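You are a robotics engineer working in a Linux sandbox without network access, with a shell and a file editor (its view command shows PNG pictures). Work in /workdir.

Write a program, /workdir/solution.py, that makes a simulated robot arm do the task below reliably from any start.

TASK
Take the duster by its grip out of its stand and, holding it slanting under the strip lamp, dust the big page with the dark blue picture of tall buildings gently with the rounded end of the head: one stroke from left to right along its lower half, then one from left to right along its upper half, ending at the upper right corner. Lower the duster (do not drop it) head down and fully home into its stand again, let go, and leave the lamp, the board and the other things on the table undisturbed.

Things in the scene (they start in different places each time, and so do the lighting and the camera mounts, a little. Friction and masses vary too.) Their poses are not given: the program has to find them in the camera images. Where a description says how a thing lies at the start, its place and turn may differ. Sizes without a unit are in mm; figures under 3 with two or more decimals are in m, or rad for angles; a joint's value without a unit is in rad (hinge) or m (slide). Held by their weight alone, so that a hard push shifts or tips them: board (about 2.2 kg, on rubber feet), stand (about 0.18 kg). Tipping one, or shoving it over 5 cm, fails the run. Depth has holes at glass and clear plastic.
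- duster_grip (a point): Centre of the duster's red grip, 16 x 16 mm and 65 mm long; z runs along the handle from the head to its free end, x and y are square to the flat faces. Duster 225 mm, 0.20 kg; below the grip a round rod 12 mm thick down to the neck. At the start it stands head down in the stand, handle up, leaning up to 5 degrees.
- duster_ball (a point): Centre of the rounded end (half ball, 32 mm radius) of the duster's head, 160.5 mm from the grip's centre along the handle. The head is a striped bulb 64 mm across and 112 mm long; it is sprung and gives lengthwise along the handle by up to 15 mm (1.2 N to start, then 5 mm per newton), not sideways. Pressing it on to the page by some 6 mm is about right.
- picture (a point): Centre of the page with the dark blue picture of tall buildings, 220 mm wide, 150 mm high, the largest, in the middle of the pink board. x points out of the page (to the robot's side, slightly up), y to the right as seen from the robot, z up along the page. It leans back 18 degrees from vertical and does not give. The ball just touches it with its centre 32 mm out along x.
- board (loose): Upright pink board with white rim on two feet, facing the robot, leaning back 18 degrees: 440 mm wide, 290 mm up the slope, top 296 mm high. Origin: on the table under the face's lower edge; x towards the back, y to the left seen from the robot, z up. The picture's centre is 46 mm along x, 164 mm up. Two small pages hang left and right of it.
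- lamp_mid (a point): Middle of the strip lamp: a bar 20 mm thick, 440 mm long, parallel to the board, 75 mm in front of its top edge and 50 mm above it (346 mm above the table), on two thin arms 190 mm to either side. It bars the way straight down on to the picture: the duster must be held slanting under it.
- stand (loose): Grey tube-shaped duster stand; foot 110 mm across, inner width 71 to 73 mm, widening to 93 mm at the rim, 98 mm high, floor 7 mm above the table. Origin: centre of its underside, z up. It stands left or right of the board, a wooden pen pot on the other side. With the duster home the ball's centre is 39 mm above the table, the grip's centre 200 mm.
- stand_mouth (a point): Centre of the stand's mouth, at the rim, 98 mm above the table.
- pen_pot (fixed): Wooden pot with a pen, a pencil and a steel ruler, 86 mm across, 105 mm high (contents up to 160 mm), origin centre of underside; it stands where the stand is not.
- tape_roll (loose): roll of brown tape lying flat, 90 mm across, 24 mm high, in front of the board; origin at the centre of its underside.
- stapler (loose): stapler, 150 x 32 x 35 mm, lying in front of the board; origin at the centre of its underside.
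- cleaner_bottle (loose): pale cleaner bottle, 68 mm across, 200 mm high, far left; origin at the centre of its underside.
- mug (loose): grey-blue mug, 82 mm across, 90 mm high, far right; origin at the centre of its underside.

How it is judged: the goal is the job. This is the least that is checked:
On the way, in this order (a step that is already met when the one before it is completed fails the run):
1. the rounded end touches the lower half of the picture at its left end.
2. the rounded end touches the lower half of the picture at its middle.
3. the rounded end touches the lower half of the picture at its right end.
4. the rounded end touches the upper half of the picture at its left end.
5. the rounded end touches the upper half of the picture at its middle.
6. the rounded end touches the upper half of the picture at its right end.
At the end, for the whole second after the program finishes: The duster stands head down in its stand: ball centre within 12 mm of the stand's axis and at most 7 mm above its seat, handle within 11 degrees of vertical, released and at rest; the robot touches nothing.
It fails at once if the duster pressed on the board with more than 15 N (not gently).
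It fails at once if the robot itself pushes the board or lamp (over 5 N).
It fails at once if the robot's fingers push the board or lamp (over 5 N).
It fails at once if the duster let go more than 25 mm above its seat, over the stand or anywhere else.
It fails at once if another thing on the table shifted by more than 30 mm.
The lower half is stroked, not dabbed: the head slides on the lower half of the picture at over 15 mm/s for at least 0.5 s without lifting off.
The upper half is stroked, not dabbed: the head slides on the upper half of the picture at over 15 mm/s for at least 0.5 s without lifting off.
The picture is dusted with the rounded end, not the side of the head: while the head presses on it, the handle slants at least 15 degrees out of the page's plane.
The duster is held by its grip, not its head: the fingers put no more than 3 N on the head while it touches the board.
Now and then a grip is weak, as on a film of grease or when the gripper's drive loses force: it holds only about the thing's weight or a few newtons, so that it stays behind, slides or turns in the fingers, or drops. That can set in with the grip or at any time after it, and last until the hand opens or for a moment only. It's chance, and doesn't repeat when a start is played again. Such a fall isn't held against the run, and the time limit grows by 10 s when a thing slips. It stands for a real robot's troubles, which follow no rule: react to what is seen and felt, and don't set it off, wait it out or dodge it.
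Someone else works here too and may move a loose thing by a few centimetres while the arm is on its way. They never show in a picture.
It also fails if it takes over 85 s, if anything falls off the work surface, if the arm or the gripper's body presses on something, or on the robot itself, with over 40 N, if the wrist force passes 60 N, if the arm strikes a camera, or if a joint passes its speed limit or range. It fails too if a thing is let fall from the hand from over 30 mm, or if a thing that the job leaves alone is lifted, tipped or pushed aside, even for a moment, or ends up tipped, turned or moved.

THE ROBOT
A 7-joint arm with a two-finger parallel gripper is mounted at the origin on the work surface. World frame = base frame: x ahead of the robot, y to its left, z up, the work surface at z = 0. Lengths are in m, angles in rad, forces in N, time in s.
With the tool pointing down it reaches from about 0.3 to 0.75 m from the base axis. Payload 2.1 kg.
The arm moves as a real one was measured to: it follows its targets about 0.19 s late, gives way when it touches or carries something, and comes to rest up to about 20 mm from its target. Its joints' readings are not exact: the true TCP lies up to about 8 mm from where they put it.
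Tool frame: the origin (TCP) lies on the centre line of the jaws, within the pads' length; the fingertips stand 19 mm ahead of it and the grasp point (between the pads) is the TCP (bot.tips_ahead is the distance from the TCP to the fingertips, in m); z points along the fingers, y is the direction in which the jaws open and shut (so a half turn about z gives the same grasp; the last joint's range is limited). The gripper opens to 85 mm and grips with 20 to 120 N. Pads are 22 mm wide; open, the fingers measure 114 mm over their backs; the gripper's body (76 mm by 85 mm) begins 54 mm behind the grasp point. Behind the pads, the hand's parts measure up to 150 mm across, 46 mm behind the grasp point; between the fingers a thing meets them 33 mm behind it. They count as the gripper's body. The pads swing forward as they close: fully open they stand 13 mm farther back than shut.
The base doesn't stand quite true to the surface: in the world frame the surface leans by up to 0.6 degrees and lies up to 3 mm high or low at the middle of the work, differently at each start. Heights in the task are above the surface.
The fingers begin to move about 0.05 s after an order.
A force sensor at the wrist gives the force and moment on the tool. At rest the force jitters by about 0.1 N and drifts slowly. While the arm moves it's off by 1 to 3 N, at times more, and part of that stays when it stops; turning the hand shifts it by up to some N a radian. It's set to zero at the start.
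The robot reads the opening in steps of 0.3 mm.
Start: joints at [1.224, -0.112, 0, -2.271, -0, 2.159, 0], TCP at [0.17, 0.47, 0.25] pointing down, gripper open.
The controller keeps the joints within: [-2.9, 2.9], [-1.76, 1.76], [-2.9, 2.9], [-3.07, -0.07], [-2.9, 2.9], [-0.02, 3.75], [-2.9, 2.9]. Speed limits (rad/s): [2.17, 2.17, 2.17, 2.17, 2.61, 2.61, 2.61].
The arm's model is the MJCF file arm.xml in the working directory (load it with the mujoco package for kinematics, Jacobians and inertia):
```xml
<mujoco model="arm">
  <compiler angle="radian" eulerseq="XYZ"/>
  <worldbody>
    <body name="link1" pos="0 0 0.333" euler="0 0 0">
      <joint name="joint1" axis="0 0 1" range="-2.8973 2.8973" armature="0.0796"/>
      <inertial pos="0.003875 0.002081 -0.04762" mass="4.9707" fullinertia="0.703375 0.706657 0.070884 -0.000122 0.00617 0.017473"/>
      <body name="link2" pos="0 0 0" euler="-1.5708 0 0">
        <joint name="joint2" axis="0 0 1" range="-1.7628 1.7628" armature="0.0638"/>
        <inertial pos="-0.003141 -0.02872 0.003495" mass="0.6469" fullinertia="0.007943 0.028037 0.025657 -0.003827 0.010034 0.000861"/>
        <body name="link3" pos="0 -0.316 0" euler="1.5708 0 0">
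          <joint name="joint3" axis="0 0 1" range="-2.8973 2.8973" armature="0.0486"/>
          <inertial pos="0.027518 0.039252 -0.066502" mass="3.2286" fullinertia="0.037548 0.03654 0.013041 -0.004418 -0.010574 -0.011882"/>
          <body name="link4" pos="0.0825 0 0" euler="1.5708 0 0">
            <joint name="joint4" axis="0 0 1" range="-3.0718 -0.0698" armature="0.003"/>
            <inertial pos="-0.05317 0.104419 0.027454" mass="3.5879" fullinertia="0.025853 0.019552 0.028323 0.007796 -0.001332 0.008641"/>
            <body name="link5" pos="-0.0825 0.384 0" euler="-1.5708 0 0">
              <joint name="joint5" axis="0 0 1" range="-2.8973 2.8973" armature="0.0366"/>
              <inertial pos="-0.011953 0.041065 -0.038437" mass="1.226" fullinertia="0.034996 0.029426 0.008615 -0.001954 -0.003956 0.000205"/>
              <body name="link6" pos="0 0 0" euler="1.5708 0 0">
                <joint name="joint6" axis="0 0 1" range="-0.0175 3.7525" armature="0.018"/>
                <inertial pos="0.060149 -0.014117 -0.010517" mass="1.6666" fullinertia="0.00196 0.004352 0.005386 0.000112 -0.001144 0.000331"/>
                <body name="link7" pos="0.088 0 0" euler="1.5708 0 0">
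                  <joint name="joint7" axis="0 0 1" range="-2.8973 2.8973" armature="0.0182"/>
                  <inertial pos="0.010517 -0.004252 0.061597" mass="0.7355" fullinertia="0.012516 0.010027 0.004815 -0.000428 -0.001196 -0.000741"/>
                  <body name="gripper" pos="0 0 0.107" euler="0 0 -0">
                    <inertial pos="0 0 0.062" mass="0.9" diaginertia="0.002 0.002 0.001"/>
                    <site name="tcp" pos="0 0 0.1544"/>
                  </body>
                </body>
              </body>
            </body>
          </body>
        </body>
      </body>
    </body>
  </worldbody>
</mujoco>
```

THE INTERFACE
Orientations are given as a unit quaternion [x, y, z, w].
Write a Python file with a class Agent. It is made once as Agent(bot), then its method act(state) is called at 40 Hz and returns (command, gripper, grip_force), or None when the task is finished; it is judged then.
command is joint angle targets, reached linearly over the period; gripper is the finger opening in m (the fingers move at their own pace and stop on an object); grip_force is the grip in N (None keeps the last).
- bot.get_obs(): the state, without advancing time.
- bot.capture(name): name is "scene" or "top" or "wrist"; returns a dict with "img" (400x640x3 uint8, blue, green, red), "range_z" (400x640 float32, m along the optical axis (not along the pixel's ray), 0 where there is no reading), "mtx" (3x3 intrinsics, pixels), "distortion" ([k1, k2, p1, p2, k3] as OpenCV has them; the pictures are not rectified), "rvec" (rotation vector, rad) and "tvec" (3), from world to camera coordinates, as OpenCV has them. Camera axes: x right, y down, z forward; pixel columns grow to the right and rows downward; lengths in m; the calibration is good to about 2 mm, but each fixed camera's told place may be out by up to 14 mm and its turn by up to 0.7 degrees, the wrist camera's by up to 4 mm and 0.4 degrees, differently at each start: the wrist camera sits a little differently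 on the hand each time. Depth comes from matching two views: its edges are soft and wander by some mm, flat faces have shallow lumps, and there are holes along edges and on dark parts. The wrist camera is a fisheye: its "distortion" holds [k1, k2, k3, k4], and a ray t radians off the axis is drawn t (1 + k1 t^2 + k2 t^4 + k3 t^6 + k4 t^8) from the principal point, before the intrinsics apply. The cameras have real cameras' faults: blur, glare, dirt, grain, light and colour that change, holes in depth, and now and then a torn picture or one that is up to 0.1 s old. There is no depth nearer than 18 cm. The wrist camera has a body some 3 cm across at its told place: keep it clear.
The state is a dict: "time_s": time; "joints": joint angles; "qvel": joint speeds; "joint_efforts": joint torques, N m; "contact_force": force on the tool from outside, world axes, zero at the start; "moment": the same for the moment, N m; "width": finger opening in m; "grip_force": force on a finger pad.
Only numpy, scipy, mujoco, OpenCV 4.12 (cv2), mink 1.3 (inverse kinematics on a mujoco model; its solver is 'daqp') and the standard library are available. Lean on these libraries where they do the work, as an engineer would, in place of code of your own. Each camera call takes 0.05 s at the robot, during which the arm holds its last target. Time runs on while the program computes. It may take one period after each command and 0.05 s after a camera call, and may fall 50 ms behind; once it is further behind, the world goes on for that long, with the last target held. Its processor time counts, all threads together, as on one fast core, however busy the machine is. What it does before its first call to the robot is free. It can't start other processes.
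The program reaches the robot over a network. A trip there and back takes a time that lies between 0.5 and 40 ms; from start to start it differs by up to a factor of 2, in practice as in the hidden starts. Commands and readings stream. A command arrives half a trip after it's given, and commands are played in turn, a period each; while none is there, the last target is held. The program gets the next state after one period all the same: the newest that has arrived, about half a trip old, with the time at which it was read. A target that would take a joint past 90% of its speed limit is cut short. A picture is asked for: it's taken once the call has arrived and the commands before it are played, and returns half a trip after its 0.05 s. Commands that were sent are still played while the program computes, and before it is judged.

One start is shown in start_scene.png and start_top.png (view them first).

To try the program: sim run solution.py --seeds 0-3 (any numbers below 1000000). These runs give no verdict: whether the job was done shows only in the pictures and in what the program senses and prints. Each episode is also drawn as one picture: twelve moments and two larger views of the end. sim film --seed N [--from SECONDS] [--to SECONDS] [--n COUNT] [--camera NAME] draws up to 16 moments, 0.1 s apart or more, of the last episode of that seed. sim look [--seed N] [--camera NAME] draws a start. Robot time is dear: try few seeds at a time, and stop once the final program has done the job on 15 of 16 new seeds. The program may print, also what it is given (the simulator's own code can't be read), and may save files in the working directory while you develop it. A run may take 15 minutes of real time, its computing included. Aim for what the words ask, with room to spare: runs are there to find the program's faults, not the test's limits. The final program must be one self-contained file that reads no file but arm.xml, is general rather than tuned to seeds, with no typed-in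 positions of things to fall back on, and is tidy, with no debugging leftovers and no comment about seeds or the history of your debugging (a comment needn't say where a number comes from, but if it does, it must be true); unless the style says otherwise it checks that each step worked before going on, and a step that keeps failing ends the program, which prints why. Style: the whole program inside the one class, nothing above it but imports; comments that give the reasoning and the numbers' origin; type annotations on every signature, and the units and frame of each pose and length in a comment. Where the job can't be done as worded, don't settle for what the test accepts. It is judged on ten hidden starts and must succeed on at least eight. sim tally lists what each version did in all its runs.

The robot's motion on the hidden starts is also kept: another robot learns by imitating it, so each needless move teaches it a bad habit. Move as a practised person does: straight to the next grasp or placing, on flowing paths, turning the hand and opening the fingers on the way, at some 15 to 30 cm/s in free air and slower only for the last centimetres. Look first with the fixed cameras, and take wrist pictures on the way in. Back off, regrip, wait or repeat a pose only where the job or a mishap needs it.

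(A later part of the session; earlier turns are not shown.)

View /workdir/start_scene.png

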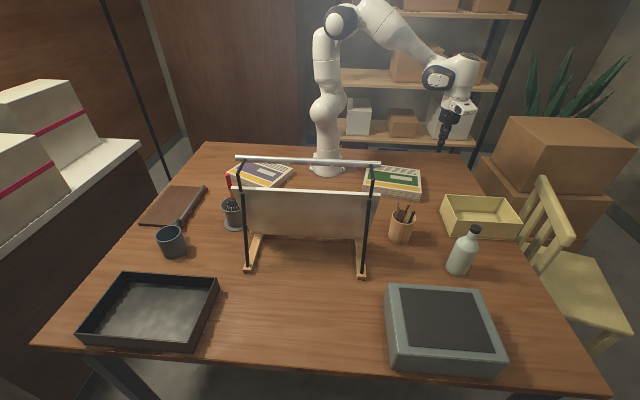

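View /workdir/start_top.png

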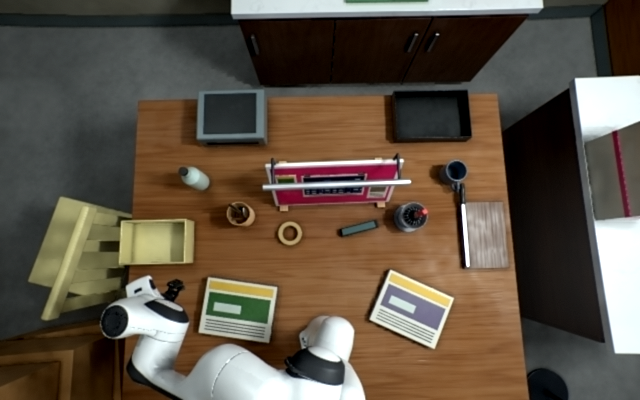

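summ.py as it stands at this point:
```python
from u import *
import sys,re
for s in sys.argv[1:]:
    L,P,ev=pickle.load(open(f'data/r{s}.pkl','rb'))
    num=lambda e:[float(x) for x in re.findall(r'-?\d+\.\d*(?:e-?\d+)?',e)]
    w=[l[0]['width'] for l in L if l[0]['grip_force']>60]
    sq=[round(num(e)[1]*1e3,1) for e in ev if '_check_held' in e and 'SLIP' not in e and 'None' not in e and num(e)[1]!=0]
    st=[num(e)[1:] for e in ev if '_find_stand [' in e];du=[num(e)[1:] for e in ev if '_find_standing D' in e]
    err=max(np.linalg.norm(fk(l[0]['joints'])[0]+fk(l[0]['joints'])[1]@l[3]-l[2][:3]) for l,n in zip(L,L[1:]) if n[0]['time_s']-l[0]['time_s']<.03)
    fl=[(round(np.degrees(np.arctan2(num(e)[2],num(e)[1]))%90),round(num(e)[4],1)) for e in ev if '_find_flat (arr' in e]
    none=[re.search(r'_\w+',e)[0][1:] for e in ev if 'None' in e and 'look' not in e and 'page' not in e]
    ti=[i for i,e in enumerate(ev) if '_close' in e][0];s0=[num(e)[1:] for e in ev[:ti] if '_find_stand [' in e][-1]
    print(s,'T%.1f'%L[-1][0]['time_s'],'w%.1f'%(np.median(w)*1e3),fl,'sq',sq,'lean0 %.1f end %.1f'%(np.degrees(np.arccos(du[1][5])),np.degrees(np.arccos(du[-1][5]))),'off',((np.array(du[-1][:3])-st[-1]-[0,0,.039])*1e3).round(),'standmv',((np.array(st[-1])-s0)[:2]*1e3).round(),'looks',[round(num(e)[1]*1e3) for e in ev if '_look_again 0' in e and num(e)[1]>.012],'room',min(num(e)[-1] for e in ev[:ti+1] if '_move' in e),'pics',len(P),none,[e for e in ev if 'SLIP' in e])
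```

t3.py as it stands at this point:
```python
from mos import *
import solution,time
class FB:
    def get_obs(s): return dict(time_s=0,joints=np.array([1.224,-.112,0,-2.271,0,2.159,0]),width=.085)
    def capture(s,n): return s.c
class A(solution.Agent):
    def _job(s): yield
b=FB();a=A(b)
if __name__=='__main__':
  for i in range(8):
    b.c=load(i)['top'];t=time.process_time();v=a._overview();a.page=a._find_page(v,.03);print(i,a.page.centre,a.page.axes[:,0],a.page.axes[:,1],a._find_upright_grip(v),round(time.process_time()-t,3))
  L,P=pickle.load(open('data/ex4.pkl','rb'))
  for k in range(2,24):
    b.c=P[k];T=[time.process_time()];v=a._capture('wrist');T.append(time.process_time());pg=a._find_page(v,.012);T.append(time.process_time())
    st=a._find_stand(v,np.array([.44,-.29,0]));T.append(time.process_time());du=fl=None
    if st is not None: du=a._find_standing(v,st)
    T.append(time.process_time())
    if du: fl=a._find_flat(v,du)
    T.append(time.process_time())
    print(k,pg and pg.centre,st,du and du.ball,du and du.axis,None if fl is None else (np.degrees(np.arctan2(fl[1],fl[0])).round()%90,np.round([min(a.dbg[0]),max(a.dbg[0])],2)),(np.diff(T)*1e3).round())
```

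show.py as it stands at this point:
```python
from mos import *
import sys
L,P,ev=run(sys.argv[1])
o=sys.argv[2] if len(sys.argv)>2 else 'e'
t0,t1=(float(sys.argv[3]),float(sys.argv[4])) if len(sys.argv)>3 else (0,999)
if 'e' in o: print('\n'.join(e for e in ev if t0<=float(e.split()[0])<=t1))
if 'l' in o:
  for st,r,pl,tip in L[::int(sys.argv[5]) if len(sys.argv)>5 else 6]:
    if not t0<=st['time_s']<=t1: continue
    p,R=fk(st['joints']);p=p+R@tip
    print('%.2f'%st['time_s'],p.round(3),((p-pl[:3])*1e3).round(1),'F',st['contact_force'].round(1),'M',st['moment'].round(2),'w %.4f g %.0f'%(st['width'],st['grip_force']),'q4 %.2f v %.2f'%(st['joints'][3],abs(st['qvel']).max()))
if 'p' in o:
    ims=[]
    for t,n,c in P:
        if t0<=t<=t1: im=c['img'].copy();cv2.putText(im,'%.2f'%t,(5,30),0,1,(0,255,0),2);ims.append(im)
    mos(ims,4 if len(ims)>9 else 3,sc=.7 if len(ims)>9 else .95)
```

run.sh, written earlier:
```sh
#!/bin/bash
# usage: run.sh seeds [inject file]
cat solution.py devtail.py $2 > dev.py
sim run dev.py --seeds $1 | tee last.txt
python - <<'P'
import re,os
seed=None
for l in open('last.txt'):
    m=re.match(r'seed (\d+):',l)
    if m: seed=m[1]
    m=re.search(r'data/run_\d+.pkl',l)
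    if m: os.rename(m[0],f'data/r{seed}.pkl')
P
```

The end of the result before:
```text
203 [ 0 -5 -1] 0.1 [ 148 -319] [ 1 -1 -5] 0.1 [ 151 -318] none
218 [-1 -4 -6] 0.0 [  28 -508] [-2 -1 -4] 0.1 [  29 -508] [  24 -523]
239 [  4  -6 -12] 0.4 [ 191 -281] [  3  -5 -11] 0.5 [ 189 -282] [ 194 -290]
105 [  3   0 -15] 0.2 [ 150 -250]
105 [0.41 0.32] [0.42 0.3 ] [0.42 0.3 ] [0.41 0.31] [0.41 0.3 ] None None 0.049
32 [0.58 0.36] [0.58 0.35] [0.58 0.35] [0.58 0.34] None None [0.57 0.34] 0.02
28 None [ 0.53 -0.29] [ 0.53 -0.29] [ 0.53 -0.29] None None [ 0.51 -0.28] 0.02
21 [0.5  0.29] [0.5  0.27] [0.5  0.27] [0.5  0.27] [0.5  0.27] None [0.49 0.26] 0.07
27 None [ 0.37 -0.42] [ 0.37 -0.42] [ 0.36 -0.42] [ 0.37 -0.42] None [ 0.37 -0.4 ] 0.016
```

```bash
cd /workdir && ./run.sh 105,204,226,230,234,206 | grep -v drawn; python summ.py 105 204 226 230 234 206; cat > t16.py <<'E'
from t3 import *
import re,sys
num=lambda e:[float(x) for x in re.findall(r'-?\d+\.\d*(?:e-?\d+)?',e)]
for s in sys.argv[1:]:
    L,P,ev=pickle.load(open(f'data/r{s}.pkl','rb'))
    pg=np.median([num(e)[1:] for e in ev if '_find_page [' in e][3:],0)
    out=pg[3:]/np.linalg.norm(pg[3:]);r=np.cross([0,0,1],out);r/=np.linalg.norm(r)
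    a.page=a.Page(pg[:3],np.c_[out,r,np.cross(out,r)]);a.held=None;a.tip=np.zeros(3)
    T=np.array([l[0]['time_s'] for l in L]);F=[fk(l[0]['joints']) for l in L]
    rm=a._room([a._pose(*f) for f in F]);q4=min(l[0]['joints'][3] for l in L)+3.07
    tip=[l[3] for l in L if l[3][2]>.1][0]
    B=np.array([(p+R@tip-a.page.centre)@a.page.axes for p,R in F]);on=(B[:,0]<.0325)&(np.abs(B[:,1])<.13)
    segs=np.split(np.where(on)[0],np.where(np.diff(np.where(on)[0])>1)[0]+1)
    print(s,'hand room %.0f at %.1f q4 %.2f'%(rm.min()*1e3,T[rm.argmin()],q4),[((B[g[0],1:]*1e3).round().tolist(),(B[g[-1],1:]*1e3).round().tolist(),round(T[g[-1]]-T[g[0]],1)) for g in segs if len(g)])
E
python t16.py 105 204 226 230 234 206
```

```text
seed 105: ran (18.39 s, 0.13 s of it while the program computed)
  peaks (forces smoothed over 0.04 s; joint_speed as a share of its limit): {'wrist_N': 6.33, 'joint_speed': 0.51}
  printed:
    data/run_221750620.pkl t=16.9 strokes 2
seed 204: ran (20.83 s, 0.14 s of it while the program computed)
  peaks (forces smoothed over 0.04 s; joint_speed as a share of its limit): {'wrist_N': 6.16, 'joint_speed': 0.57}
  printed:
    data/run_221756388.pkl t=19.4 strokes 2
seed 226: ran (22.2 s, 0.16 s of it while the program computed)
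  peaks (forces smoothed over 0.04 s; joint_speed as a share of its limit): {'wrist_N': 5.91, 'joint_speed': 0.55}
  printed:
    data/run_221757640.pkl t=20.7 strokes 2
seed 230: ran (21.69 s, 0.09 s of it while the program computed)
  peaks (forces smoothed over 0.04 s; joint_speed as a share of its limit): {'wrist_N': 6.29, 'joint_speed': 0.47}
  printed:
    data/run_221752302.pkl t=20.3 strokes 2
seed 234: ran (18.76 s, 0.16 s of it while the program computed)
  peaks (forces smoothed over 0.04 s; joint_speed as a share of its limit): {'wrist_N': 5.36, 'joint_speed': 0.37}
  printed:
    data/run_221839585.pkl t=17.3 strokes 2
seed 206: ran (22.97 s, 0.12 s of it while the program computed)
  peaks (forces smoothed over 0.04 s; joint_speed as a share of its limit): {'wrist_N': 5.54, 'joint_speed': 0.48}
  printed:
    data/run_221878424.pkl t=21.5 strokes 2
6 run
105 T16.9 w14.6 [(1, 2.1), (85, 1.3), (85, 1.6)] sq [4.1, 7.4, 10.3, 3.7, 7.3, 9.3] lean0 0.0 end 5.8 off [-0.  0.  1.] standmv [-2. -2.] looks [20] room 0.058 pics 24 [] []
204 T19.3 w14.6 [(55, 0.9), (60, 1.0), (54, 0.6)] sq [4.7, 9.1, 7.3, 4.6, 8.0, 7.3] lean0 0.0 end 5.6 off [-1. -2. -2.] standmv [2. 2.] looks [13, 13] room 0.142 pics 24 [] []
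226 T20.6 w14.6 [(40, 2.0), (15, 1.4), (16, 0.9)] sq [3.3, 7.3, 7.1, 4.4, 8.0, 6.9] lean0 0.0 end 6.8 off [-1. -2.  1.] standmv [1. 1.] looks [15, 14] room 0.029 pics 26 ['find_stand'] []
230 T20.2 w14.6 [(44, 1.6), (54, 1.2), (50, 1.4)] sq [2.7, 6.3, 7.4, 3.3, 7.3, 9.5] lean0 0.8 end 6.3 off [-1. -0.  1.] standmv [ 2. -2.] looks [18] room 0.262 pics 24 [] []
234 T17.2 w14.9 [(65, 0.9), (70, 0.7), (70, 0.7)] sq [4.6, 4.0, 7.1, 5.0, 5.1, 8.5] lean0 0.0 end 6.0 off [-1.  0. -1.] standmv [1. 0.] looks [14] room 0.093 pics 23 [] []
206 T21.4 w14.6 [(45, 0.8), (40, 0.8), (44, 0.7)] sq [6.9, -0.1, 6.2, 9.8, 5.1, 6.0, 8.2, 5.9] lean0 0.8 end 5.8 off [-2.  0. -3.] standmv [ 2. -1.] looks [12, 14] room 0.075 pics 29 [] []
105 hand room 27 at 10.4 q4 0.26 [([-97.0, -36.0], [98.0, -35.0], np.float64(2.4)), ([-92.0, 39.0], [102.0, 56.0], np.float64(2.5))]
204 hand room 30 at 12.9 q4 0.35 [([-98.0, -31.0], [95.0, -33.0], np.float64(2.4)), ([-96.0, 45.0], [99.0, 62.0], np.float64(2.5))]
226 hand room 28 at 16.1 q4 0.18 [([-99.0, -40.0], [97.0, -35.0], np.float64(2.4)), ([-96.0, 40.0], [99.0, 54.0], np.float64(2.4))]
230 hand room 28 at 13.4 q4 0.22 [([-95.0, -39.0], [97.0, -30.0], np.float64(2.5)), ([-96.0, 44.0], [98.0, 57.0], np.float64(2.4))]
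234 hand room 24 at 13.5 q4 0.29 [([-93.0, -30.0], [99.0, -34.0], np.float64(2.4)), ([-92.0, 42.0], [102.0, 53.0], np.float64(2.4))]
206 hand room 33 at 17.6 q4 0.39 [([-96.0, -36.0], [23.0, -37.0], np.float64(1.6)), ([-97.0, -16.0], [99.0, 0.0], np.float64(2.7)), ([-95.0, 63.0], [103.0, 86.0], np.float64(2.8))]
```

```bash
cd /workdir && python show.py 206 e | cut -c1-130 | sed -n '18,85p'
```

```text
4.03 _find_flat (array([0.7152, 0.6989, 0.0019]), np.float64(0.6737388843891607))
4.03 _look_again 0.0012875960548469473
4.03 == _close
5.15 _move [ 0.5357 -0.2688  0.1717 -0.0041 -0.0177 -0.3319] room 0.078
5.64 _check_held 0.0 [-0.0027  0.      0.1685] [ 0.0219  0.0065 -0.9997]
5.64 == _stroke
5.64 _move [ 0.6554  0.0619  0.1682  0.     -0.6632  0.    ] room 0.028
6.43 _check_held 0.0 [-0.0019  0.001   0.1684] [ 0.011  -0.01   -0.9999]
6.43 _find_page [ 0.7152 -0.0294  0.1679] [-0.9569  0.0215  0.2897]
6.43 _look_again 0.004482561667363825
6.83 _check_held 0.0 [-0.0025  0.0008  0.1685] [ 0.0184 -0.0035 -0.9998]
6.83 _find_page [ 0.7181 -0.0174  0.1696] [-0.9575  0.0228  0.2876]
6.83 _look_again 0.012400758919370059
7.12 _check_held 0.0 [-0.0026  0.001   0.1682] [ 0.0199 -0.0089 -0.9998]
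7.12 _find_page [ 0.7192 -0.033   0.1684] [-0.9583  0.0228  0.2849]
7.12 _look_again 0.014219542707407233
7.38 _check_held 0.0 [-0.0024  0.0013  0.1685] [ 0.0159 -0.0107 -0.9998]
7.38 _find_page [ 0.7224 -0.0323  0.1746] [-0.9584  0.0231  0.2844]
7.38 _look_again 0.004530797538134831
7.38 _move [ 0.6902  0.0657  0.1395  0.     -0.6632  0.    ] room -0.007
7.38 _move [ 0.6871 -0.1284  0.1438  0.     -0.6632  0.    ] room -0.007
7.38 _move [ 0.6673 -0.1243  0.1705  0.     -0.6632  0.    ] room 0.020
7.83 _check_held 0.0 [-0.0027  0.0004  0.1686] [ 0.0184 -0.0002 -0.9998]
7.83 _find_page [ 0.7228 -0.0306  0.1743] [-0.959   0.0238  0.2825]
7.83 _look_again 0.0006462884805950975
8.75 _check_held 0.0069 [-0.0042  0.0009  0.1685] [ 0.0288 -0.0069 -0.9996]
8.75 _find_page [ 0.722  -0.0304  0.1727] [-0.959   0.0236  0.2824]
9.49 _check_held -0.0001 [-0.019   0.0004  0.1681] [ 0.1089 -0.0008 -0.9941]
9.49 _find_page [ 0.7198 -0.0307  0.1705] [-0.9585  0.0237  0.2841]
9.49 _move [ 0.6646 -0.0521  0.1493  0.     -0.6632  0.    ] room 0.028
9.49 == _stroke
9.49 _move [ 0.6394 -0.016   0.1602  0.     -0.6632  0.    ] room 0.056
9.49 _move [ 0.6806  0.0657  0.1856  0.     -0.6632  0.    ] room 0.026
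10.17 _check_held 0.0 [-0.0189  0.0006  0.1681] [ 0.1093 -0.0023 -0.994 ]
10.17 _find_page [ 0.7191 -0.031   0.1697] [-0.9583  0.0242  0.2846]
10.17 _look_again 0.0052938207393566
10.43 _check_held 0.0 [-0.0189  0.001   0.1682] [ 0.1077 -0.0088 -0.9941]
10.43 _find_page [ 0.7205 -0.0302  0.1723] [-0.9583  0.0241  0.2847]
10.43 _look_again 0.002064004524094357
10.43 _move [ 0.7008  0.0686  0.1463  0.     -0.6632  0.    ] room -0.006
10.43 _move [ 0.6974 -0.1289  0.1513  0.     -0.6632  0.    ] room -0.006
10.43 _move [ 0.6801 -0.1254  0.1798  0.     -0.6632  0.    ] room 0.018
10.85 _check_held 0.0 [-0.0187  0.0004  0.168 ] [ 0.1082 -0.0003 -0.9941]
10.85 _find_page [ 0.7234 -0.0317  0.175 ] [-0.9587  0.0242  0.2834]
10.85 _look_again 0.004012521745539946
11.77 _check_held 0.0062 [-0.0203  0.0008  0.1678] [ 0.1178 -0.0076 -0.993 ]
11.77 _find_page [ 0.7222 -0.0311  0.1725] [-0.9587  0.0239  0.2833]
12.53 _check_held 0.0098 [-0.0213 -0.0002  0.1677] [ 0.1274  0.007  -0.9918]
12.53 _find_page [ 0.7204 -0.0316  0.1708] [-0.9582  0.0244  0.285 ]
13.43 _check_held 0.0051 [-0.0206  0.0005  0.1678] [ 0.1217 -0.0026 -0.9926]
13.43 _find_page [ 0.7185 -0.0321  0.17  ] [-0.9578  0.0253  0.2864]
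13.57 == _stroke
13.57 _move [ 0.6634 -0.0299  0.2209  0.     -0.6632  0.    ] room 0.052
13.57 _move [ 0.7043  0.0662  0.2592  0.     -0.6632  0.    ] room 0.026
14.17 _check_held 0.0 [-0.0188  0.0006  0.1681] [ 0.1082 -0.0019 -0.9941]
14.17 _find_page [ 0.7181 -0.0324  0.1672] [-0.9576  0.0255  0.2868]
14.17 _look_again 0.010478244212024883
14.44 _check_held 0.0 [-0.0186  0.0009  0.168 ] [ 0.1045 -0.0084 -0.9945]
14.44 _find_page [ 0.7206 -0.0329  0.1699] [-0.9582  0.0256  0.285 ]
14.44 _look_again 0.003584405387528533
14.44 _move [ 0.7228  0.0666  0.2172  0.     -0.6632  0.    ] room -0.006
14.44 _move [ 0.7223 -0.1327  0.2329  0.     -0.6632  0.    ] room -0.006
14.44 _move [ 0.7049 -0.1292  0.2613  0.     -0.6632  0.    ] room 0.019
14.86 _check_held 0.0 [-0.0188  0.0006  0.1682] [ 0.1073 -0.0004 -0.9942]
14.86 _find_page [ 0.7242 -0.0334  0.1745] [-0.9587  0.0261  0.2832]
14.86 _look_again 0.006760674567655038
15.81 _check_held 0.006 [-0.0207  0.0006  0.168 ] [ 0.1217 -0.0039 -0.9926]
15.81 _find_page [ 0.7235 -0.0347  0.1733] [-0.959   0.0255  0.2823]
```

```bash
cd /workdir && diff v16.py solution.py | grep '^>' | cut -c3- | sed -n '1,400p' | grep -n -i -e seed -e debug; sed -n '/def _look_again/,/return distance/p;/def _find_lamp/,/def _table_level/p' solution.py
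```

```text
    def _look_again(self, sight: Callable[[View], np.ndarray | None], view: View,
                    most: float = np.inf) -> float | None:
        """Shifts the plan's end to what one picture says, unless that is over `most` (m) away;
        returns how far (m), if it says anything."""
        pose = sight(view)
        if pose is None:
            return None
        change = pose - self._planned()
        distance = np.linalg.norm(change[:3])
        if 0.07 < distance < most:  # bent that far, the way might lead through the lamp
            self._halt()
            self._travel(pose)
        elif distance < most:
            self._shift(change)
        return distance
    def _find_lamp(self, view: View) -> Page | None:
        """The page frame from depth alone, for when dirt on a fixed camera's lens hides the pink.
        By the task's sizes the lamp is a 440 mm bar 346 mm up, and the picture's centre lies 31 mm
        behind it and 164 mm up."""
        high = (np.abs(view.points[..., 2] - 0.35) < 0.02) & self._near(view.points, np.zeros(2), 0.9)
        points = self._thin(view.points[high & (view.points[..., 0] > 0.35), :2], 1000)
        if len(points) < 50:
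            return None
        line = cv2.fitLine(points, cv2.DIST_WELSCH, 0.01, 1e-4, 1e-3).ravel().astype(float)
        right, middle = -line[:2] * np.sign(line[1]), line[2:]
        front = np.array([right[1], -right[0]])
        bar = (points - middle)[np.abs((points - middle) @ front) < 0.015] @ right
        if len(bar) < 50 or abs(np.ptp(bar) - 0.44) > 0.03:
            return None
        centre = np.r_[middle + right * (bar.min() + bar.max()) / 2 - 0.031 * front, 0.164]
        out = np.r_[front * np.cos(self.LEAN), np.sin(self.LEAN)]
        right = np.r_[right, 0]
        return self.Page(centre, np.c_[out, right, np.cross(out, right)])

    def _find_grip(self, view: View) -> np.ndarray | None:
        """The place (world, m) of the reddest patch at the standing duster's grip height, within
        reach and where a stand has room: 10 cm in front of the picture, or past the board's ends.
        Nearer in, pink pixels with the lamp's smeared depth would pass for a grip."""
        level = np.abs(view.points[..., 2] - self.SEAT_HEIGHT - self.GRIP_ALONG) < 0.045
        level &= self._near(view.points, np.zeros(2), 0.85) & (view.points[..., 0] > 0.2)
        if not level.any():
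            return None
        points, redness = view.points[level], self._redness(view.image[level][None])[0] - 0.12
        front, right, _ = ((points - self.page.centre) @ self.page.level).T
        red = (redness > 0) & ((front > 0.1) | (np.abs(right) > 0.245))
        middles = self._thin(points[red], 60)
        patches = self._near(points, middles.T[..., None], 0.04)
        # The grip stands alone at its height and is red all over; a bottle is red in spots at most.
        patches = patches[(patches & red).sum(1) > np.maximum(0.33 * patches.sum(1), 7)] & red
        if len(patches) == 0:
            return None
        return np.median(points[patches[(patches @ redness ** 2).argmax()]], 0).astype(float)

    @staticmethod
    def _table_level(points: np.ndarray) -> float | None:
```

```bash
cd /workdir && cat > inj3.py <<'E'

_sv=Agent._survey
def sv(s):
    _sv(s); s.stand=s.stand+np.array([-.09,-.04,0])
Agent._survey=sv
E
./run.sh 231 inj3.py | grep -v drawn; python summ.py 231; python t16.py 231; python show.py 231 e | cut -c1-120 | head -24
```

```text
seed 231: ran (23.82 s, 0.17 s of it while the program computed)
  peaks (forces smoothed over 0.04 s; joint_speed as a share of its limit): {'wrist_N': 5.25, 'joint_speed': 0.58}; upsets: ['board was moved 26 mm at 9.6 s']
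  printed:
    data/run_222038278.pkl t=22.4 strokes 2
1 run
231 T22.3 w14.6 [(11, 1.6), (14, 0.5)] sq [-0.1, 5.1, 5.5, 6.8, 5.9, 6.4, 8.0] lean0 1.4 end 5.6 off [-1. -0. -0.] standmv [-1.  1.] looks [88] room 0.036 pics 29 ['find_stand', 'find_flat', 'find_stand'] []
231 hand room 23 at 17.8 q4 0.24 [([-93.0, -39.0], [99.0, -33.0], np.float64(2.4)), ([-94.0, 41.0], [102.0, 57.0], np.float64(2.4))]
0.17 _find_page [ 0.5793 -0.0617  0.1624] [-0.953  -0.0021  0.3029]
0.17 _find_grip [ 0.5171 -0.3796  0.205 ]
0.17 == _take
0.17 _move [ 0.4271 -0.4196  0.3465  0.      0.     -0.0088] room 0.109
0.17 _move [ 0.4271 -0.4196  0.2715  0.      0.     -0.0088] room 0.104
3.76 _find_stand None
3.76 _find_grip [ 0.4979 -0.3824  0.1834]
3.76 _find_stand [ 0.5035 -0.3859  0.0134]
3.76 _find_standing Duster(ball=array([ 0.504 , -0.3881,  0.0523]), axis=array([0.0068, 0.021 , 0.9998]))
3.76 _find_page [ 0.5595 -0.0682  0.1729] [-0.9537 -0.0157  0.3004]
3.76 _find_flat (None, inf)
3.76 _move [ 0.5056 -0.3832  0.2847 -0.0209 -0.0072 -0.1159] room 0.036
3.76 _look_again 0.08755391343540954
4.03 _find_stand [ 0.5059 -0.3871  0.0134]
4.03 _find_standing Duster(ball=array([ 0.5032, -0.3885,  0.051 ]), axis=array([0.0021, 0.0251, 0.9997]))
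4.03 _find_page None None
4.03 _find_flat (array([-0.1983,  0.9798, -0.0242]), np.float64(1.574638434960368))
4.03 _look_again 0.0023737867835749607
4.03 _move [ 0.5036 -0.3843  0.2204 -0.0212 -0.0136  0.8515] room 0.046
5.07 _find_stand [ 0.5064 -0.3877  0.0119]
5.07 _find_standing Duster(ball=array([ 0.5062, -0.3889,  0.0519]), axis=array([-0.0049,  0.0211,  0.9998]))
5.07 _find_flat (array([ 0.9711,  0.2385, -0.0002]), np.float64(0.45886307889618616))
5.07 _look_again 0.002269183742469274
5.07 == _close
```

```bash
cd /workdir && md5sum solution.py && sim run solution.py --seeds 300-307
```

```text
b1efbd33f6874ead34ef0271fd56afe4  solution.py
seed 300: ran (19.7 s)
  peaks (forces smoothed over 0.04 s; joint_speed as a share of its limit): {'wrist_N': 5.74, 'joint_speed': 0.48}
seed 301: ran (20.72 s)
  peaks (forces smoothed over 0.04 s; joint_speed as a share of its limit): {'wrist_N': 5.47, 'joint_speed': 0.55}
seed 302: ran (20.82 s)
  peaks (forces smoothed over 0.04 s; joint_speed as a share of its limit): {'wrist_N': 5.77, 'joint_speed': 0.64}
seed 303: ran (27.31 s)
  peaks (forces smoothed over 0.04 s; joint_speed as a share of its limit): {'wrist_N': 6.25, 'joint_speed': 0.43}
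  printed:
    Slip at 5.9 s: the grip has lost its force
seed 304: ran (31.16 s)
  peaks (forces smoothed over 0.04 s; joint_speed as a share of its limit): {'wrist_N': 5.7, 'joint_speed': 0.6}
seed 305: ran (20.71 s)
  peaks (forces smoothed over 0.04 s; joint_speed as a share of its limit): {'wrist_N': 4.76, 'joint_speed': 0.58}; upsets: ['board was moved 32 mm at 6.2 s']
seed 306: ran (21.65 s)
  peaks (forces smoothed over 0.04 s; joint_speed as a share of its limit): {'wrist_N': 5.51, 'joint_speed': 0.6}
seed 307: ran (18.52 s)
  peaks (forces smoothed over 0.04 s; joint_speed as a share of its limit): {'wrist_N': 4.57, 'joint_speed': 0.48}
seed 300 drawn, picture: /workdir/pics/film_112_300.png
seed 301 drawn, picture: /workdir/pics/film_112_301.png
seed 302 drawn, picture: /workdir/pics/film_112_302.png
seed 303 drawn, picture: /workdir/pics/film_112_303.png
seed 304 drawn, picture: /workdir/pics/film_112_304.png
seed 305 drawn, picture: /workdir/pics/film_112_305.png
seed 306 drawn, picture: /workdir/pics/film_112_306.png
seed 307 drawn, picture: /workdir/pics/film_112_307.png
8 run
```

View /workdir/pics/film_112_304.png

```bash
cd /workdir && ./run.sh 304 | grep -v drawn; python summ.py 304; python show.py 304 e | cut -c1-120 | grep -v -e _find_flat -e standing | sed -n '14,120p'
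```

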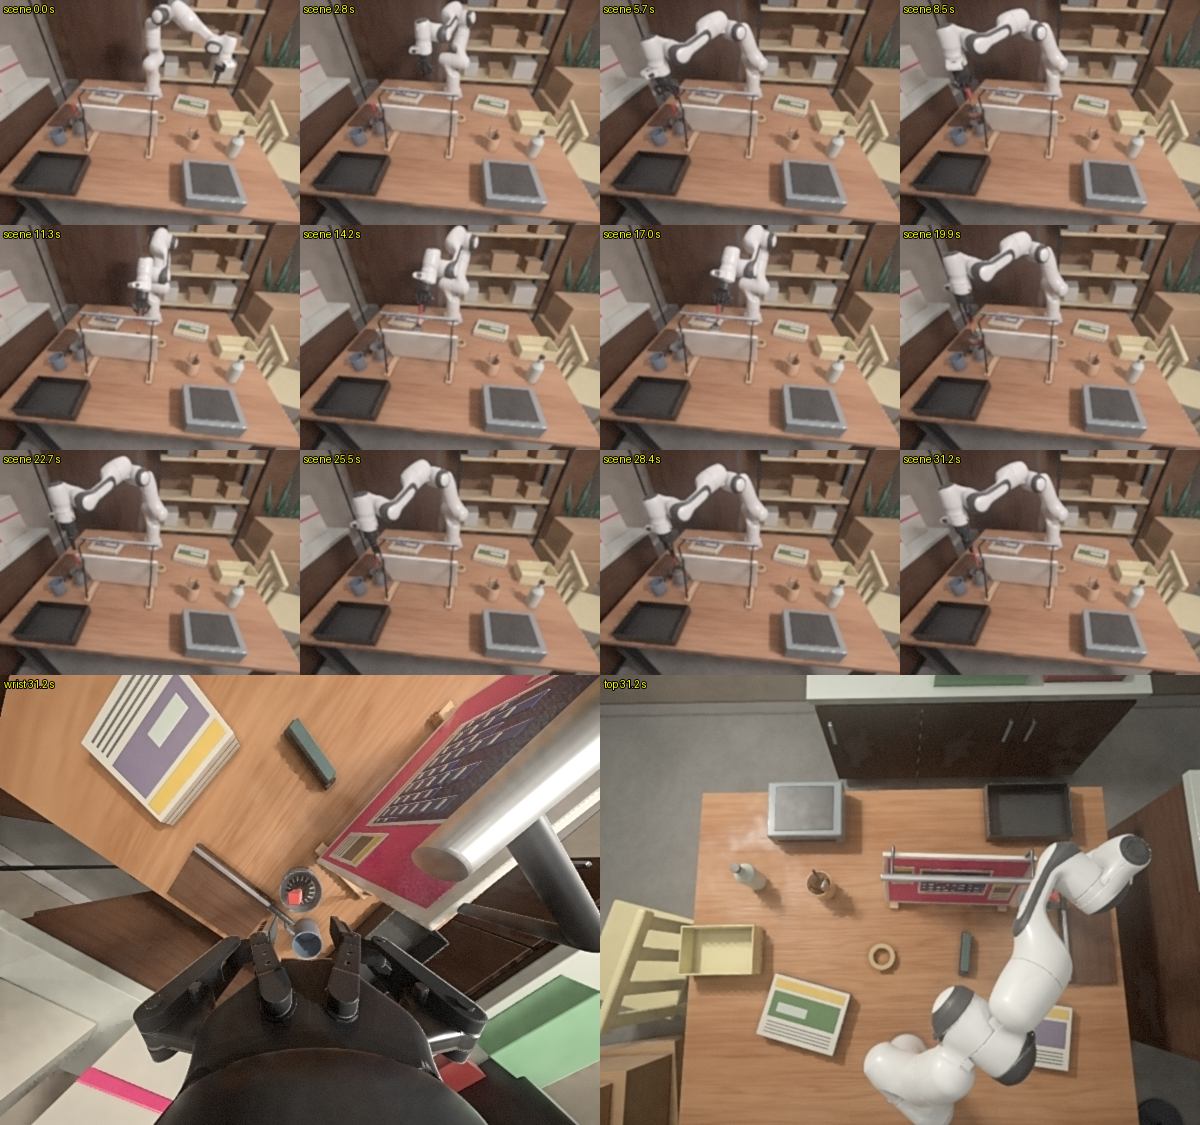

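```text
seed 304: ran (34.58 s, 0.17 s of it while the program computed)
  peaks (forces smoothed over 0.04 s; joint_speed as a share of its limit): {'wrist_N': 5.56, 'joint_speed': 0.6}
  printed:
    Slip at 10.5 s: the duster has moved in the fingers
    data/run_222539751.pkl t=33.1 strokes 2
1 run
304 T33.0 w14.9 [(75, 1.5), (65, 1.2), (69, 1.0), (32, 0.9), (32, 0.8), (37, 0.7)] sq [4.5, 6.8, 8.8, 5.0, 6.4, 8.0] lean0 0.0 end 6.5 off [ 0. -1.  2.] standmv [-3.  5.] looks [17, 24, 17] room 0.03 pics 39 [] ['10.50 _check_held SLIP [-0.0293  0.0017  0.1703] 0', '10.50 _look_again SLIP [-0.0293  0.0017  0.1703] 0']
6.47 _look_again 0.004639300757189515
6.47 == _close
7.65 _move [ 0.5176 -0.4703  0.1712 -0.0108 -0.0114  1.9436] room 0.051
8.12 _check_held 0.0 [0.0001 0.0028 0.1712] [ 0.0525 -0.0121 -0.9985]
8.12 == _stroke
8.12 _move [ 0.4154 -0.4265  0.1714 -0.0097 -0.0599  1.7493] room 0.060
8.12 _move [ 0.4953 -0.0651  0.1737  0.     -0.497   0.    ] room 0.024
9.01 _check_held 0.0 [0.0006 0.0018 0.1712] [ 0.0465  0.0011 -0.9989]
9.01 _find_page None None
9.01 _look_again None
9.87 _check_held 0.0 [0.0002 0.0023 0.1709] [ 0.0508 -0.0038 -0.9987]
9.87 _find_page [ 0.5543 -0.1653  0.1647] [-0.9527  0.0271  0.3027]
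9.87 _look_again 0.005615271154685621
10.24 _check_held 0.0 [-0.0104  0.0018  0.1713] [ 0.1098  0.0024 -0.994 ]
10.24 _find_page [ 0.5567 -0.1636  0.1676] [-0.9523  0.0287  0.3039]
10.24 _look_again 0.016811058095035393
10.50 _check_held SLIP [-0.0293  0.0017  0.1703] 0
10.50 _look_again SLIP [-0.0293  0.0017  0.1703] 0
10.50 == _take_stock
10.82 _find_in_hand Duster(ball=array([-0.0416,  0.0014,  0.169 ]), axis=array([ 0.2824,  0.0061, -0.9593]))
10.82 == _put_back
10.82 _move [ 0.4375 -0.4305  0.1818  0.2482 -0.1171  1.1984] room 0.071
10.82 _move [ 0.5175 -0.4693  0.1839  0.275  -0.08    1.309 ] room 0.049
10.82 _move [ 0.5175 -0.4693  0.1369  0.275  -0.08    1.309 ] room 0.041
12.51 _check_held 0.0 [-0.0418  0.0019  0.1691] [ 0.2855  0.0015 -0.9584]
12.51 _find_stand [ 0.5155 -0.4709 -0.0011]
12.51 _look_again 0.002392750804521941
12.77 _check_held 0.0 [-0.0415  0.002   0.1691] [ 0.2821 -0.0042 -0.9594]
12.77 _find_stand [ 0.5147 -0.4717 -0.0014]
12.77 _look_again 0.0015029397712083834
12.77 _move [ 0.5142 -0.4713  0.0477  0.2773 -0.0699  1.309 ] room 0.056
12.77 _move [ 0.5142 -0.4713  0.0337  0.2773 -0.0699  1.309 ] room 0.056
13.32 _check_held 0.0 [-0.0415  0.0015  0.169 ] [ 0.2813  0.0042 -0.9596]
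13.32 _find_stand [ 0.5147 -0.4704 -0.0018]
13.32 _look_again 0.001102741621332446
14.42 == _let_go
14.59 _move [ 0.4891 -0.4837  0.2791  0.2751 -0.0752  1.3189] room 0.063
15.27 == _locate
15.38 _find_stand [ 0.5148 -0.4688 -0.0028]
15.38 == _take
15.48 _find_stand [ 0.5138 -0.4671  0.0002]
15.48 _find_page None None
15.48 _look_again 0.02386490793634979
15.73 _find_stand [ 0.5149 -0.4688 -0.0022]
15.73 _look_again 0.0006355026390744191
15.73 _move [ 0.5113 -0.4775  0.2075  0.0365  0.0147 -0.2595] room 0.035
17.22 _find_stand [ 0.5138 -0.4635 -0.0008]
17.22 _look_again 0.005461818135169561
17.22 == _close
18.39 _move [ 0.5131 -0.466   0.1709  0.0486  0.0081 -0.1817] room 0.044
18.87 _check_held 0.0 [-0.0023  0.0018  0.1719] [ 0.023  -0.0039 -0.9997]
18.87 == _stroke
18.87 _move [ 0.3221 -0.42    0.1713  0.0486  0.0081 -0.1817] room 0.129
18.87 _move [ 0.5023 -0.0629  0.1748  0.     -0.5066  0.    ] room 0.025
19.70 _check_held 0.0 [-0.0025  0.0014  0.1721] [ 0.0244  0.0045 -0.9997]
19.70 _find_page [ 0.5462 -0.1584  0.156 ] [-0.9527  0.0311  0.3023]
19.70 _look_again 0.016932397701495558
20.56 _check_held 0.0 [-0.0023  0.0015  0.1719] [ 0.0212  0.004  -0.9998]
20.56 _find_page [ 0.5514 -0.1586  0.1647] [-0.9519  0.0303  0.305 ]
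20.56 _look_again 0.010581175088971679
20.98 _check_held 0.0 [-0.0023  0.0012  0.1717] [ 0.0222  0.0075 -0.9997]
20.98 _find_page None None
20.98 _look_again None
21.24 _check_held 0.0 [-0.0022  0.0013  0.1716] [ 0.0206  0.0047 -0.9998]
21.24 _find_page [ 0.5573 -0.15    0.1681] [-0.9533  0.0306  0.3006]
21.24 _look_again 0.010724638415594184
21.50 _check_held 0.0 [-0.0023  0.0015  0.1718] [ 0.0219 -0.0011 -0.9998]
21.50 _find_page [ 0.5576 -0.1618  0.1648] [-0.9539  0.0287  0.2988]
21.50 _look_again 0.010079679920915286
21.76 _check_held 0.0 [-0.0024  0.0013  0.172 ] [ 0.0205  0.0018 -0.9998]
21.76 _find_page [ 0.5604 -0.1605  0.17  ] [-0.9542  0.0289  0.2979]
21.76 _look_again 0.0036044324537745347
21.76 _move [ 0.5265 -0.0628  0.139   0.     -0.5066  0.    ] room -0.006
21.76 _move [ 0.521  -0.2564  0.1401  0.     -0.5066  0.    ] room -0.006
21.76 _move [ 0.5069 -0.2495  0.1697  0.     -0.5066  0.    ] room 0.017
22.17 _check_held 0.0 [-0.0025  0.0013  0.1718] [ 0.0236  0.0042 -0.9997]
22.17 _find_page [ 0.5603 -0.1603  0.1702] [-0.954   0.0287  0.2984]
22.17 _look_again 0.0003069654702427425
23.07 _check_held 0.0045 [-0.0044  0.0016  0.1717] [ 0.0371 -0.     -0.9993]
23.07 _find_page [ 0.5593 -0.1593  0.1677] [-0.9543  0.0276  0.2974]
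23.85 _check_held 0.0068 [-0.0047  0.0014  0.1717] [ 0.038   0.0042 -0.9993]
23.85 _find_page [ 0.5581 -0.1595  0.1684] [-0.9537  0.0279  0.2994]
24.71 _check_held 0.0088 [-0.0052  0.0016  0.1717] [ 0.0439  0.     -0.999 ]
24.71 _find_page [ 0.556 -0.16   0.167] [-0.9532  0.0288  0.301 ]
24.86 == _stroke
24.86 _move [ 0.4885 -0.154   0.2101  0.     -0.5066  0.    ] room 0.051
24.86 _move [ 0.53   -0.0602  0.2499  0.     -0.555   0.    ] room 0.025
25.43 _check_held 0.0 [-0.0025  0.0011  0.1718] [ 0.0239  0.0049 -0.9997]
25.43 _find_page [ 0.5555 -0.1598  0.1644] [-0.953   0.0287  0.3017]
25.43 _look_again 0.010109564434119193
25.69 _check_held 0.0 [-0.0027  0.0009  0.1718] [ 0.0242  0.0112 -0.9996]
25.69 _find_page [ 0.5572 -0.1617  0.166 ] [-0.9532  0.0302  0.3008]
25.69 _look_again 0.003692319912281924
25.69 _move [ 0.5466 -0.0648  0.2075  0.     -0.555   0.    ] room -0.006
25.69 _move [ 0.5446 -0.2606  0.2212  0.     -0.555   0.    ] room -0.006
25.69 _move [ 0.5291 -0.2536  0.2501  0.     -0.555   0.    ] room 0.018
26.09 _check_held 0.0 [-0.0024  0.001   0.1718] [ 0.0241  0.0077 -0.9997]
26.09 _find_page [ 0.5609 -0.1625  0.171 ] [-0.9539  0.0307  0.2984]
26.09 _look_again 0.006645011705881821
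27.02 _check_held 0.005 [-0.004   0.0009  0.1717] [ 0.0324  0.0094 -0.9994]
27.02 _find_page [ 0.5602 -0.1621  0.169 ] [-0.9541  0.0299  0.2979]
27.78 _check_held 0.0064 [-0.0044  0.0006  0.1717] [ 0.0336  0.0161 -0.9993]
27.78 _find_page [ 0.5584 -0.1627  0.1676] [-0.9536  0.0298  0.2997]
28.66 _check_held 0.008 [-0.0051  0.0012  0.1717] [ 0.0431  0.0067 -0.999 ]
28.66 _find_page [ 0.5564 -0.1637  0.1664] [-0.9531  0.0301  0.3011]
28.81 == _put_back
28.81 _move [ 0.4191 -0.4425  0.1935 -0.0176 -0.04   -0.2615] room 0.051
```

```bash
cd /workdir && ./run.sh 304 | grep -v drawn; python summ.py 304; python t16.py 304; python show.py 304 e | cut -c1-130 | awk '/== _put_back/{f=1} f'
```

```text
seed 304: ran (23.65 s, 0.12 s of it while the program computed)
  peaks (forces smoothed over 0.04 s; joint_speed as a share of its limit): {'wrist_N': 5.41, 'joint_speed': 0.6}
  printed:
    data/run_222675469.pkl t=22.2 strokes 2
1 run
304 T22.1 w15.6 [(75, 1.5), (65, 1.2), (69, 1.0)] sq [3.1, 5.2, 7.8, 4.4, 6.1, 7.5] lean0 0.0 end 4.9 off [-3. -1. -1.] standmv [0. 1.] looks [] room 0.03 pics 24 [] []
304 hand room 18 at 5.4 q4 0.20 [([-95.0, -37.0], [94.0, -38.0], np.float64(2.3)), ([-97.0, 41.0], [97.0, 54.0], np.float64(2.4))]
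17.57 == _put_back
17.57 _move [ 0.4233 -0.3988  0.205   0.03   -0.1807  0.9092] room 0.094
17.57 _move [ 0.5198 -0.4666  0.1852  0.0428 -0.0205  1.2988] room 0.043
17.57 _move [ 0.5198 -0.4666  0.1382  0.0428 -0.0205  1.2988] room 0.031
19.21 _check_held 0.0 [0.0007 0.0017 0.1707] [ 0.0199  0.0034 -0.9998]
19.21 _find_stand [ 0.5139 -0.4687  0.002 ]
19.21 _look_again 0.008007110211629392
19.46 _check_held 0.0 [0.0008 0.0018 0.1709] [ 0.0153  0.0011 -0.9999]
19.46 _find_stand [ 0.5149 -0.4707  0.001 ]
19.46 _look_again 0.0021884535588761285
19.46 _move [ 0.5132 -0.4696  0.0514  0.0145 -0.0051  1.3044] room 0.044
19.46 _move [ 0.5132 -0.4696  0.0374  0.0145 -0.0051  1.3044] room 0.044
20.19 _check_held 0.0 [0.0008 0.0016 0.1709] [ 0.0147  0.0047 -0.9999]
20.19 _find_stand [ 0.515  -0.4714  0.0024]
20.19 _look_again 0.0016967268854098433
21.29 == _let_go
21.44 _move [ 0.5097 -0.4714  0.2833  0.013  -0.0084  1.3076] room 0.034
22.12 == _locate
22.23 _find_stand [ 0.5178 -0.4687  0.0014]
22.23 _find_standing Duster(ball=array([ 0.5149, -0.4701,  0.0393]), axis=array([-0.0745,  0.0436,  0.9963]))
```

```bash
cd /workdir && sim run solution.py --seeds 308-315; sim tally | tail -6; md5sum solution.py
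```

```text
seed 308: ran (18.4 s)
  peaks (forces smoothed over 0.04 s; joint_speed as a share of its limit): {'wrist_N': 5.24, 'joint_speed': 0.56}
seed 309: ran (18.5 s)
  peaks (forces smoothed over 0.04 s; joint_speed as a share of its limit): {'wrist_N': 4.87, 'joint_speed': 0.48}
seed 310: ran (29.65 s)
  peaks (forces smoothed over 0.04 s; joint_speed as a share of its limit): {'wrist_N': 5.57, 'joint_speed': 0.6}
  printed:
    Slip at 8.2 s: the grip has lost its force
seed 311: ran (20.78 s)
  peaks (forces smoothed over 0.04 s; joint_speed as a share of its limit): {'wrist_N': 6.09, 'joint_speed': 0.53}
seed 312: ran (21.71 s)
  peaks (forces smoothed over 0.04 s; joint_speed as a share of its limit): {'wrist_N': 6.63, 'joint_speed': 0.56}
seed 313: ran (22.81 s)
  peaks (forces smoothed over 0.04 s; joint_speed as a share of its limit): {'wrist_N': 4.92, 'joint_speed': 0.53}; upsets: ['board was moved 16 mm at 9.2 s']
seed 314: ran (19.72 s)
  peaks (forces smoothed over 0.04 s; joint_speed as a share of its limit): {'wrist_N': 5.25, 'joint_speed': 0.51}
seed 315: ran (20.32 s)
  peaks (forces smoothed over 0.04 s; joint_speed as a share of its limit): {'wrist_N': 5.11, 'joint_speed': 0.54}
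seed 308 drawn, picture: /workdir/pics/film_122_308.png
seed 309 drawn, picture: /workdir/pics/film_122_309.png
seed 310 drawn, picture: /workdir/pics/film_122_310.png
seed 311 drawn, picture: /workdir/pics/film_122_311.png
seed 312 drawn, picture: /workdir/pics/film_122_312.png
seed 313 drawn, picture: /workdir/pics/film_122_313.png
seed 314 drawn, picture: /workdir/pics/film_122_314.png
seed 315 drawn, picture: /workdir/pics/film_122_315.png
8 run
version 21, solution.py: 10 runs, on seeds 100-109; peak wrist force 49 N, highest fall 2 mm, largest shift of a thing to be left alone 0 mm
version 22, dev.py: 1 runs, on seeds 105; peak wrist force 47 N, highest fall 2 mm, largest shift of a thing to be left alone 0 mm
version 23, grab.py: 40 runs, on seeds 200-239; peak wrist force 0 N, highest fall 0 mm, largest shift of a thing to be left alone 0 mm
version 24, dev.py: 8 runs, on seeds 105,204,206,226,230,234,304; peak wrist force 6 N, highest fall 0 mm, largest shift of a thing to be left alone 0 mm
version 25, dev.py: 1 runs, on seeds 231; peak wrist force 5 N, highest fall 0 mm, largest shift of a thing to be left alone 0 mm
version 26, solution.py as it stands: 16 runs, on seeds 300-315; peak wrist force 7 N, highest fall 1 mm, largest shift of a thing to be left alone 0 mm
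b1efbd33f6874ead34ef0271fd56afe4  solution.py
```

```bash
cd /workdir && python - <<'E'
import cv2,numpy as np
T=[]
for s in range(300,316):
    im=cv2.imread(f'pics/film_{112 if s<308 else 122}_{s}.png')[700:1020,90:510].copy()
    cv2.putText(im,str(s),(5,25),0,.9,(0,255,0),2);T.append(im)
cv2.imwrite('m.png',np.vstack([np.hstack(T[i:i+4]) for i in range(0,16,4)]))
E
```

View /workdir/m.png

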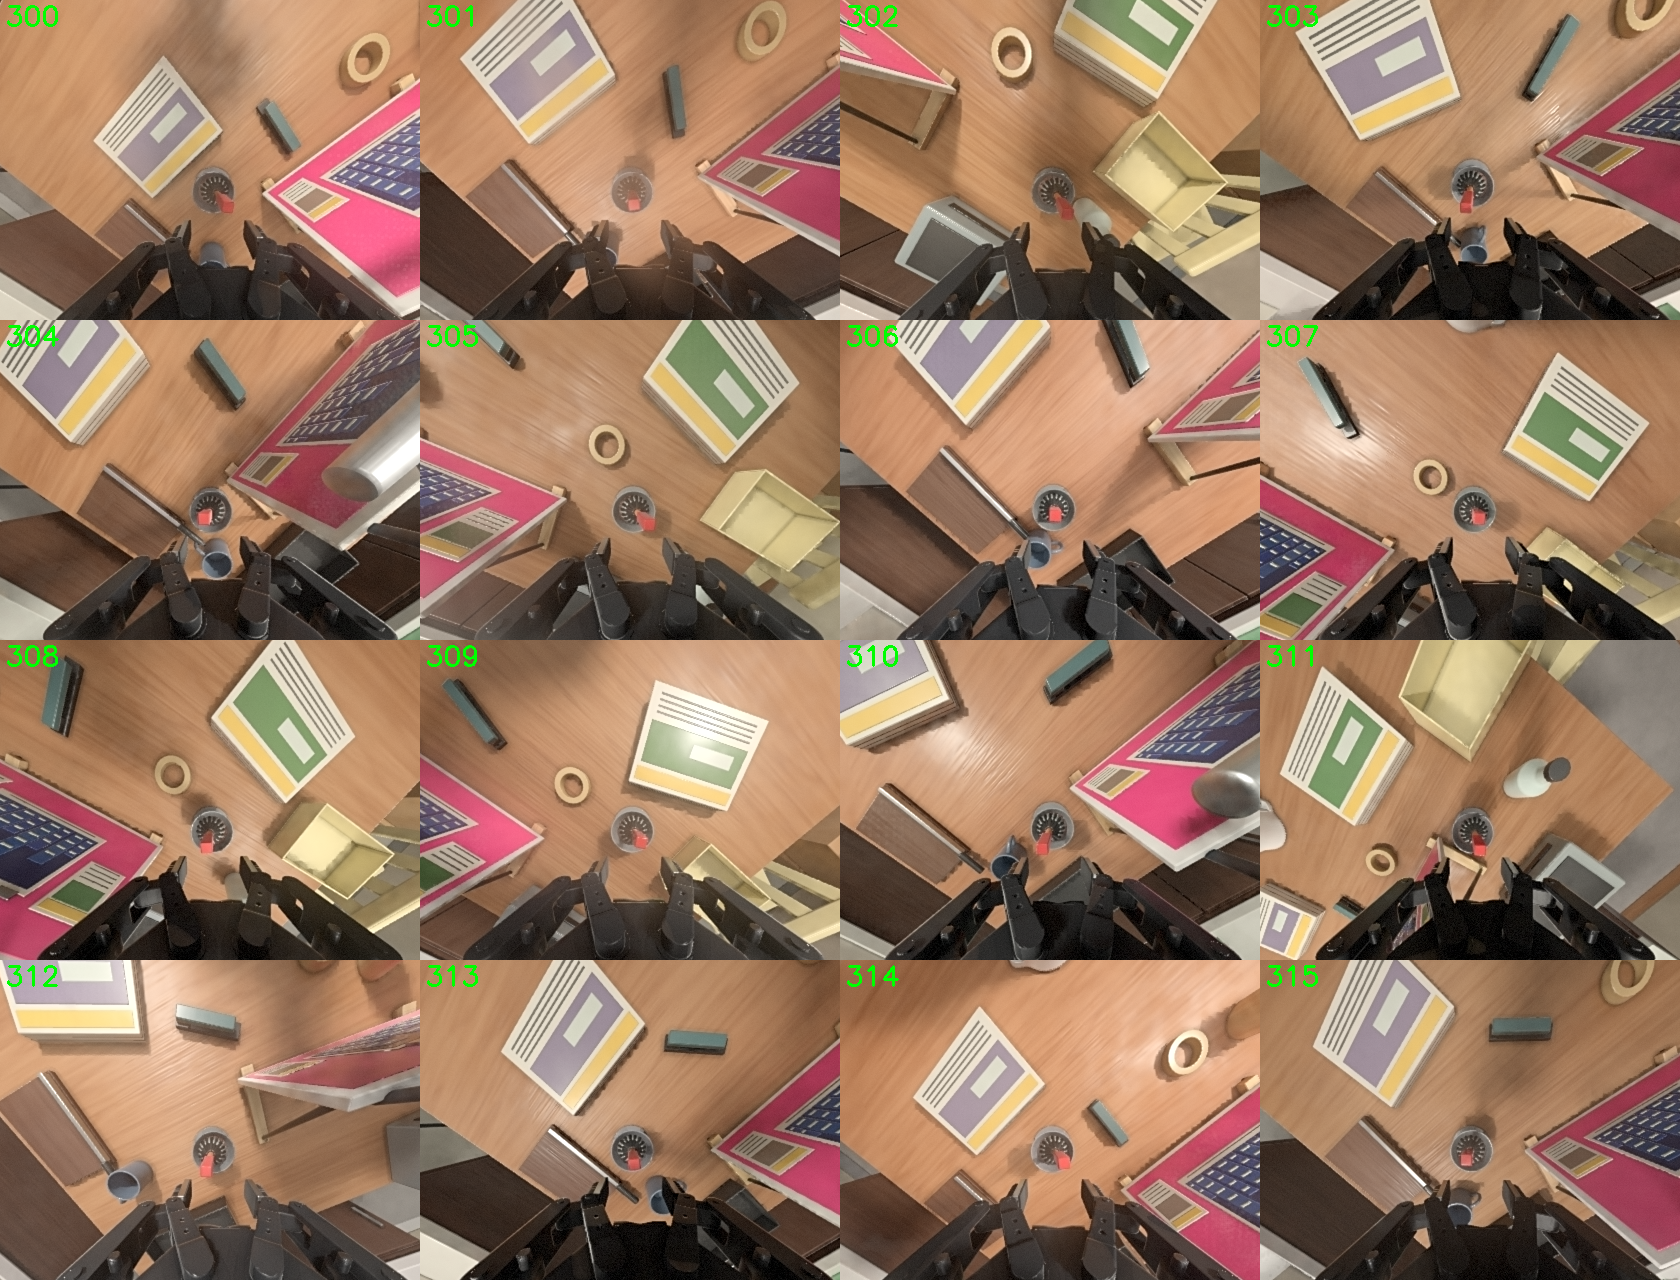

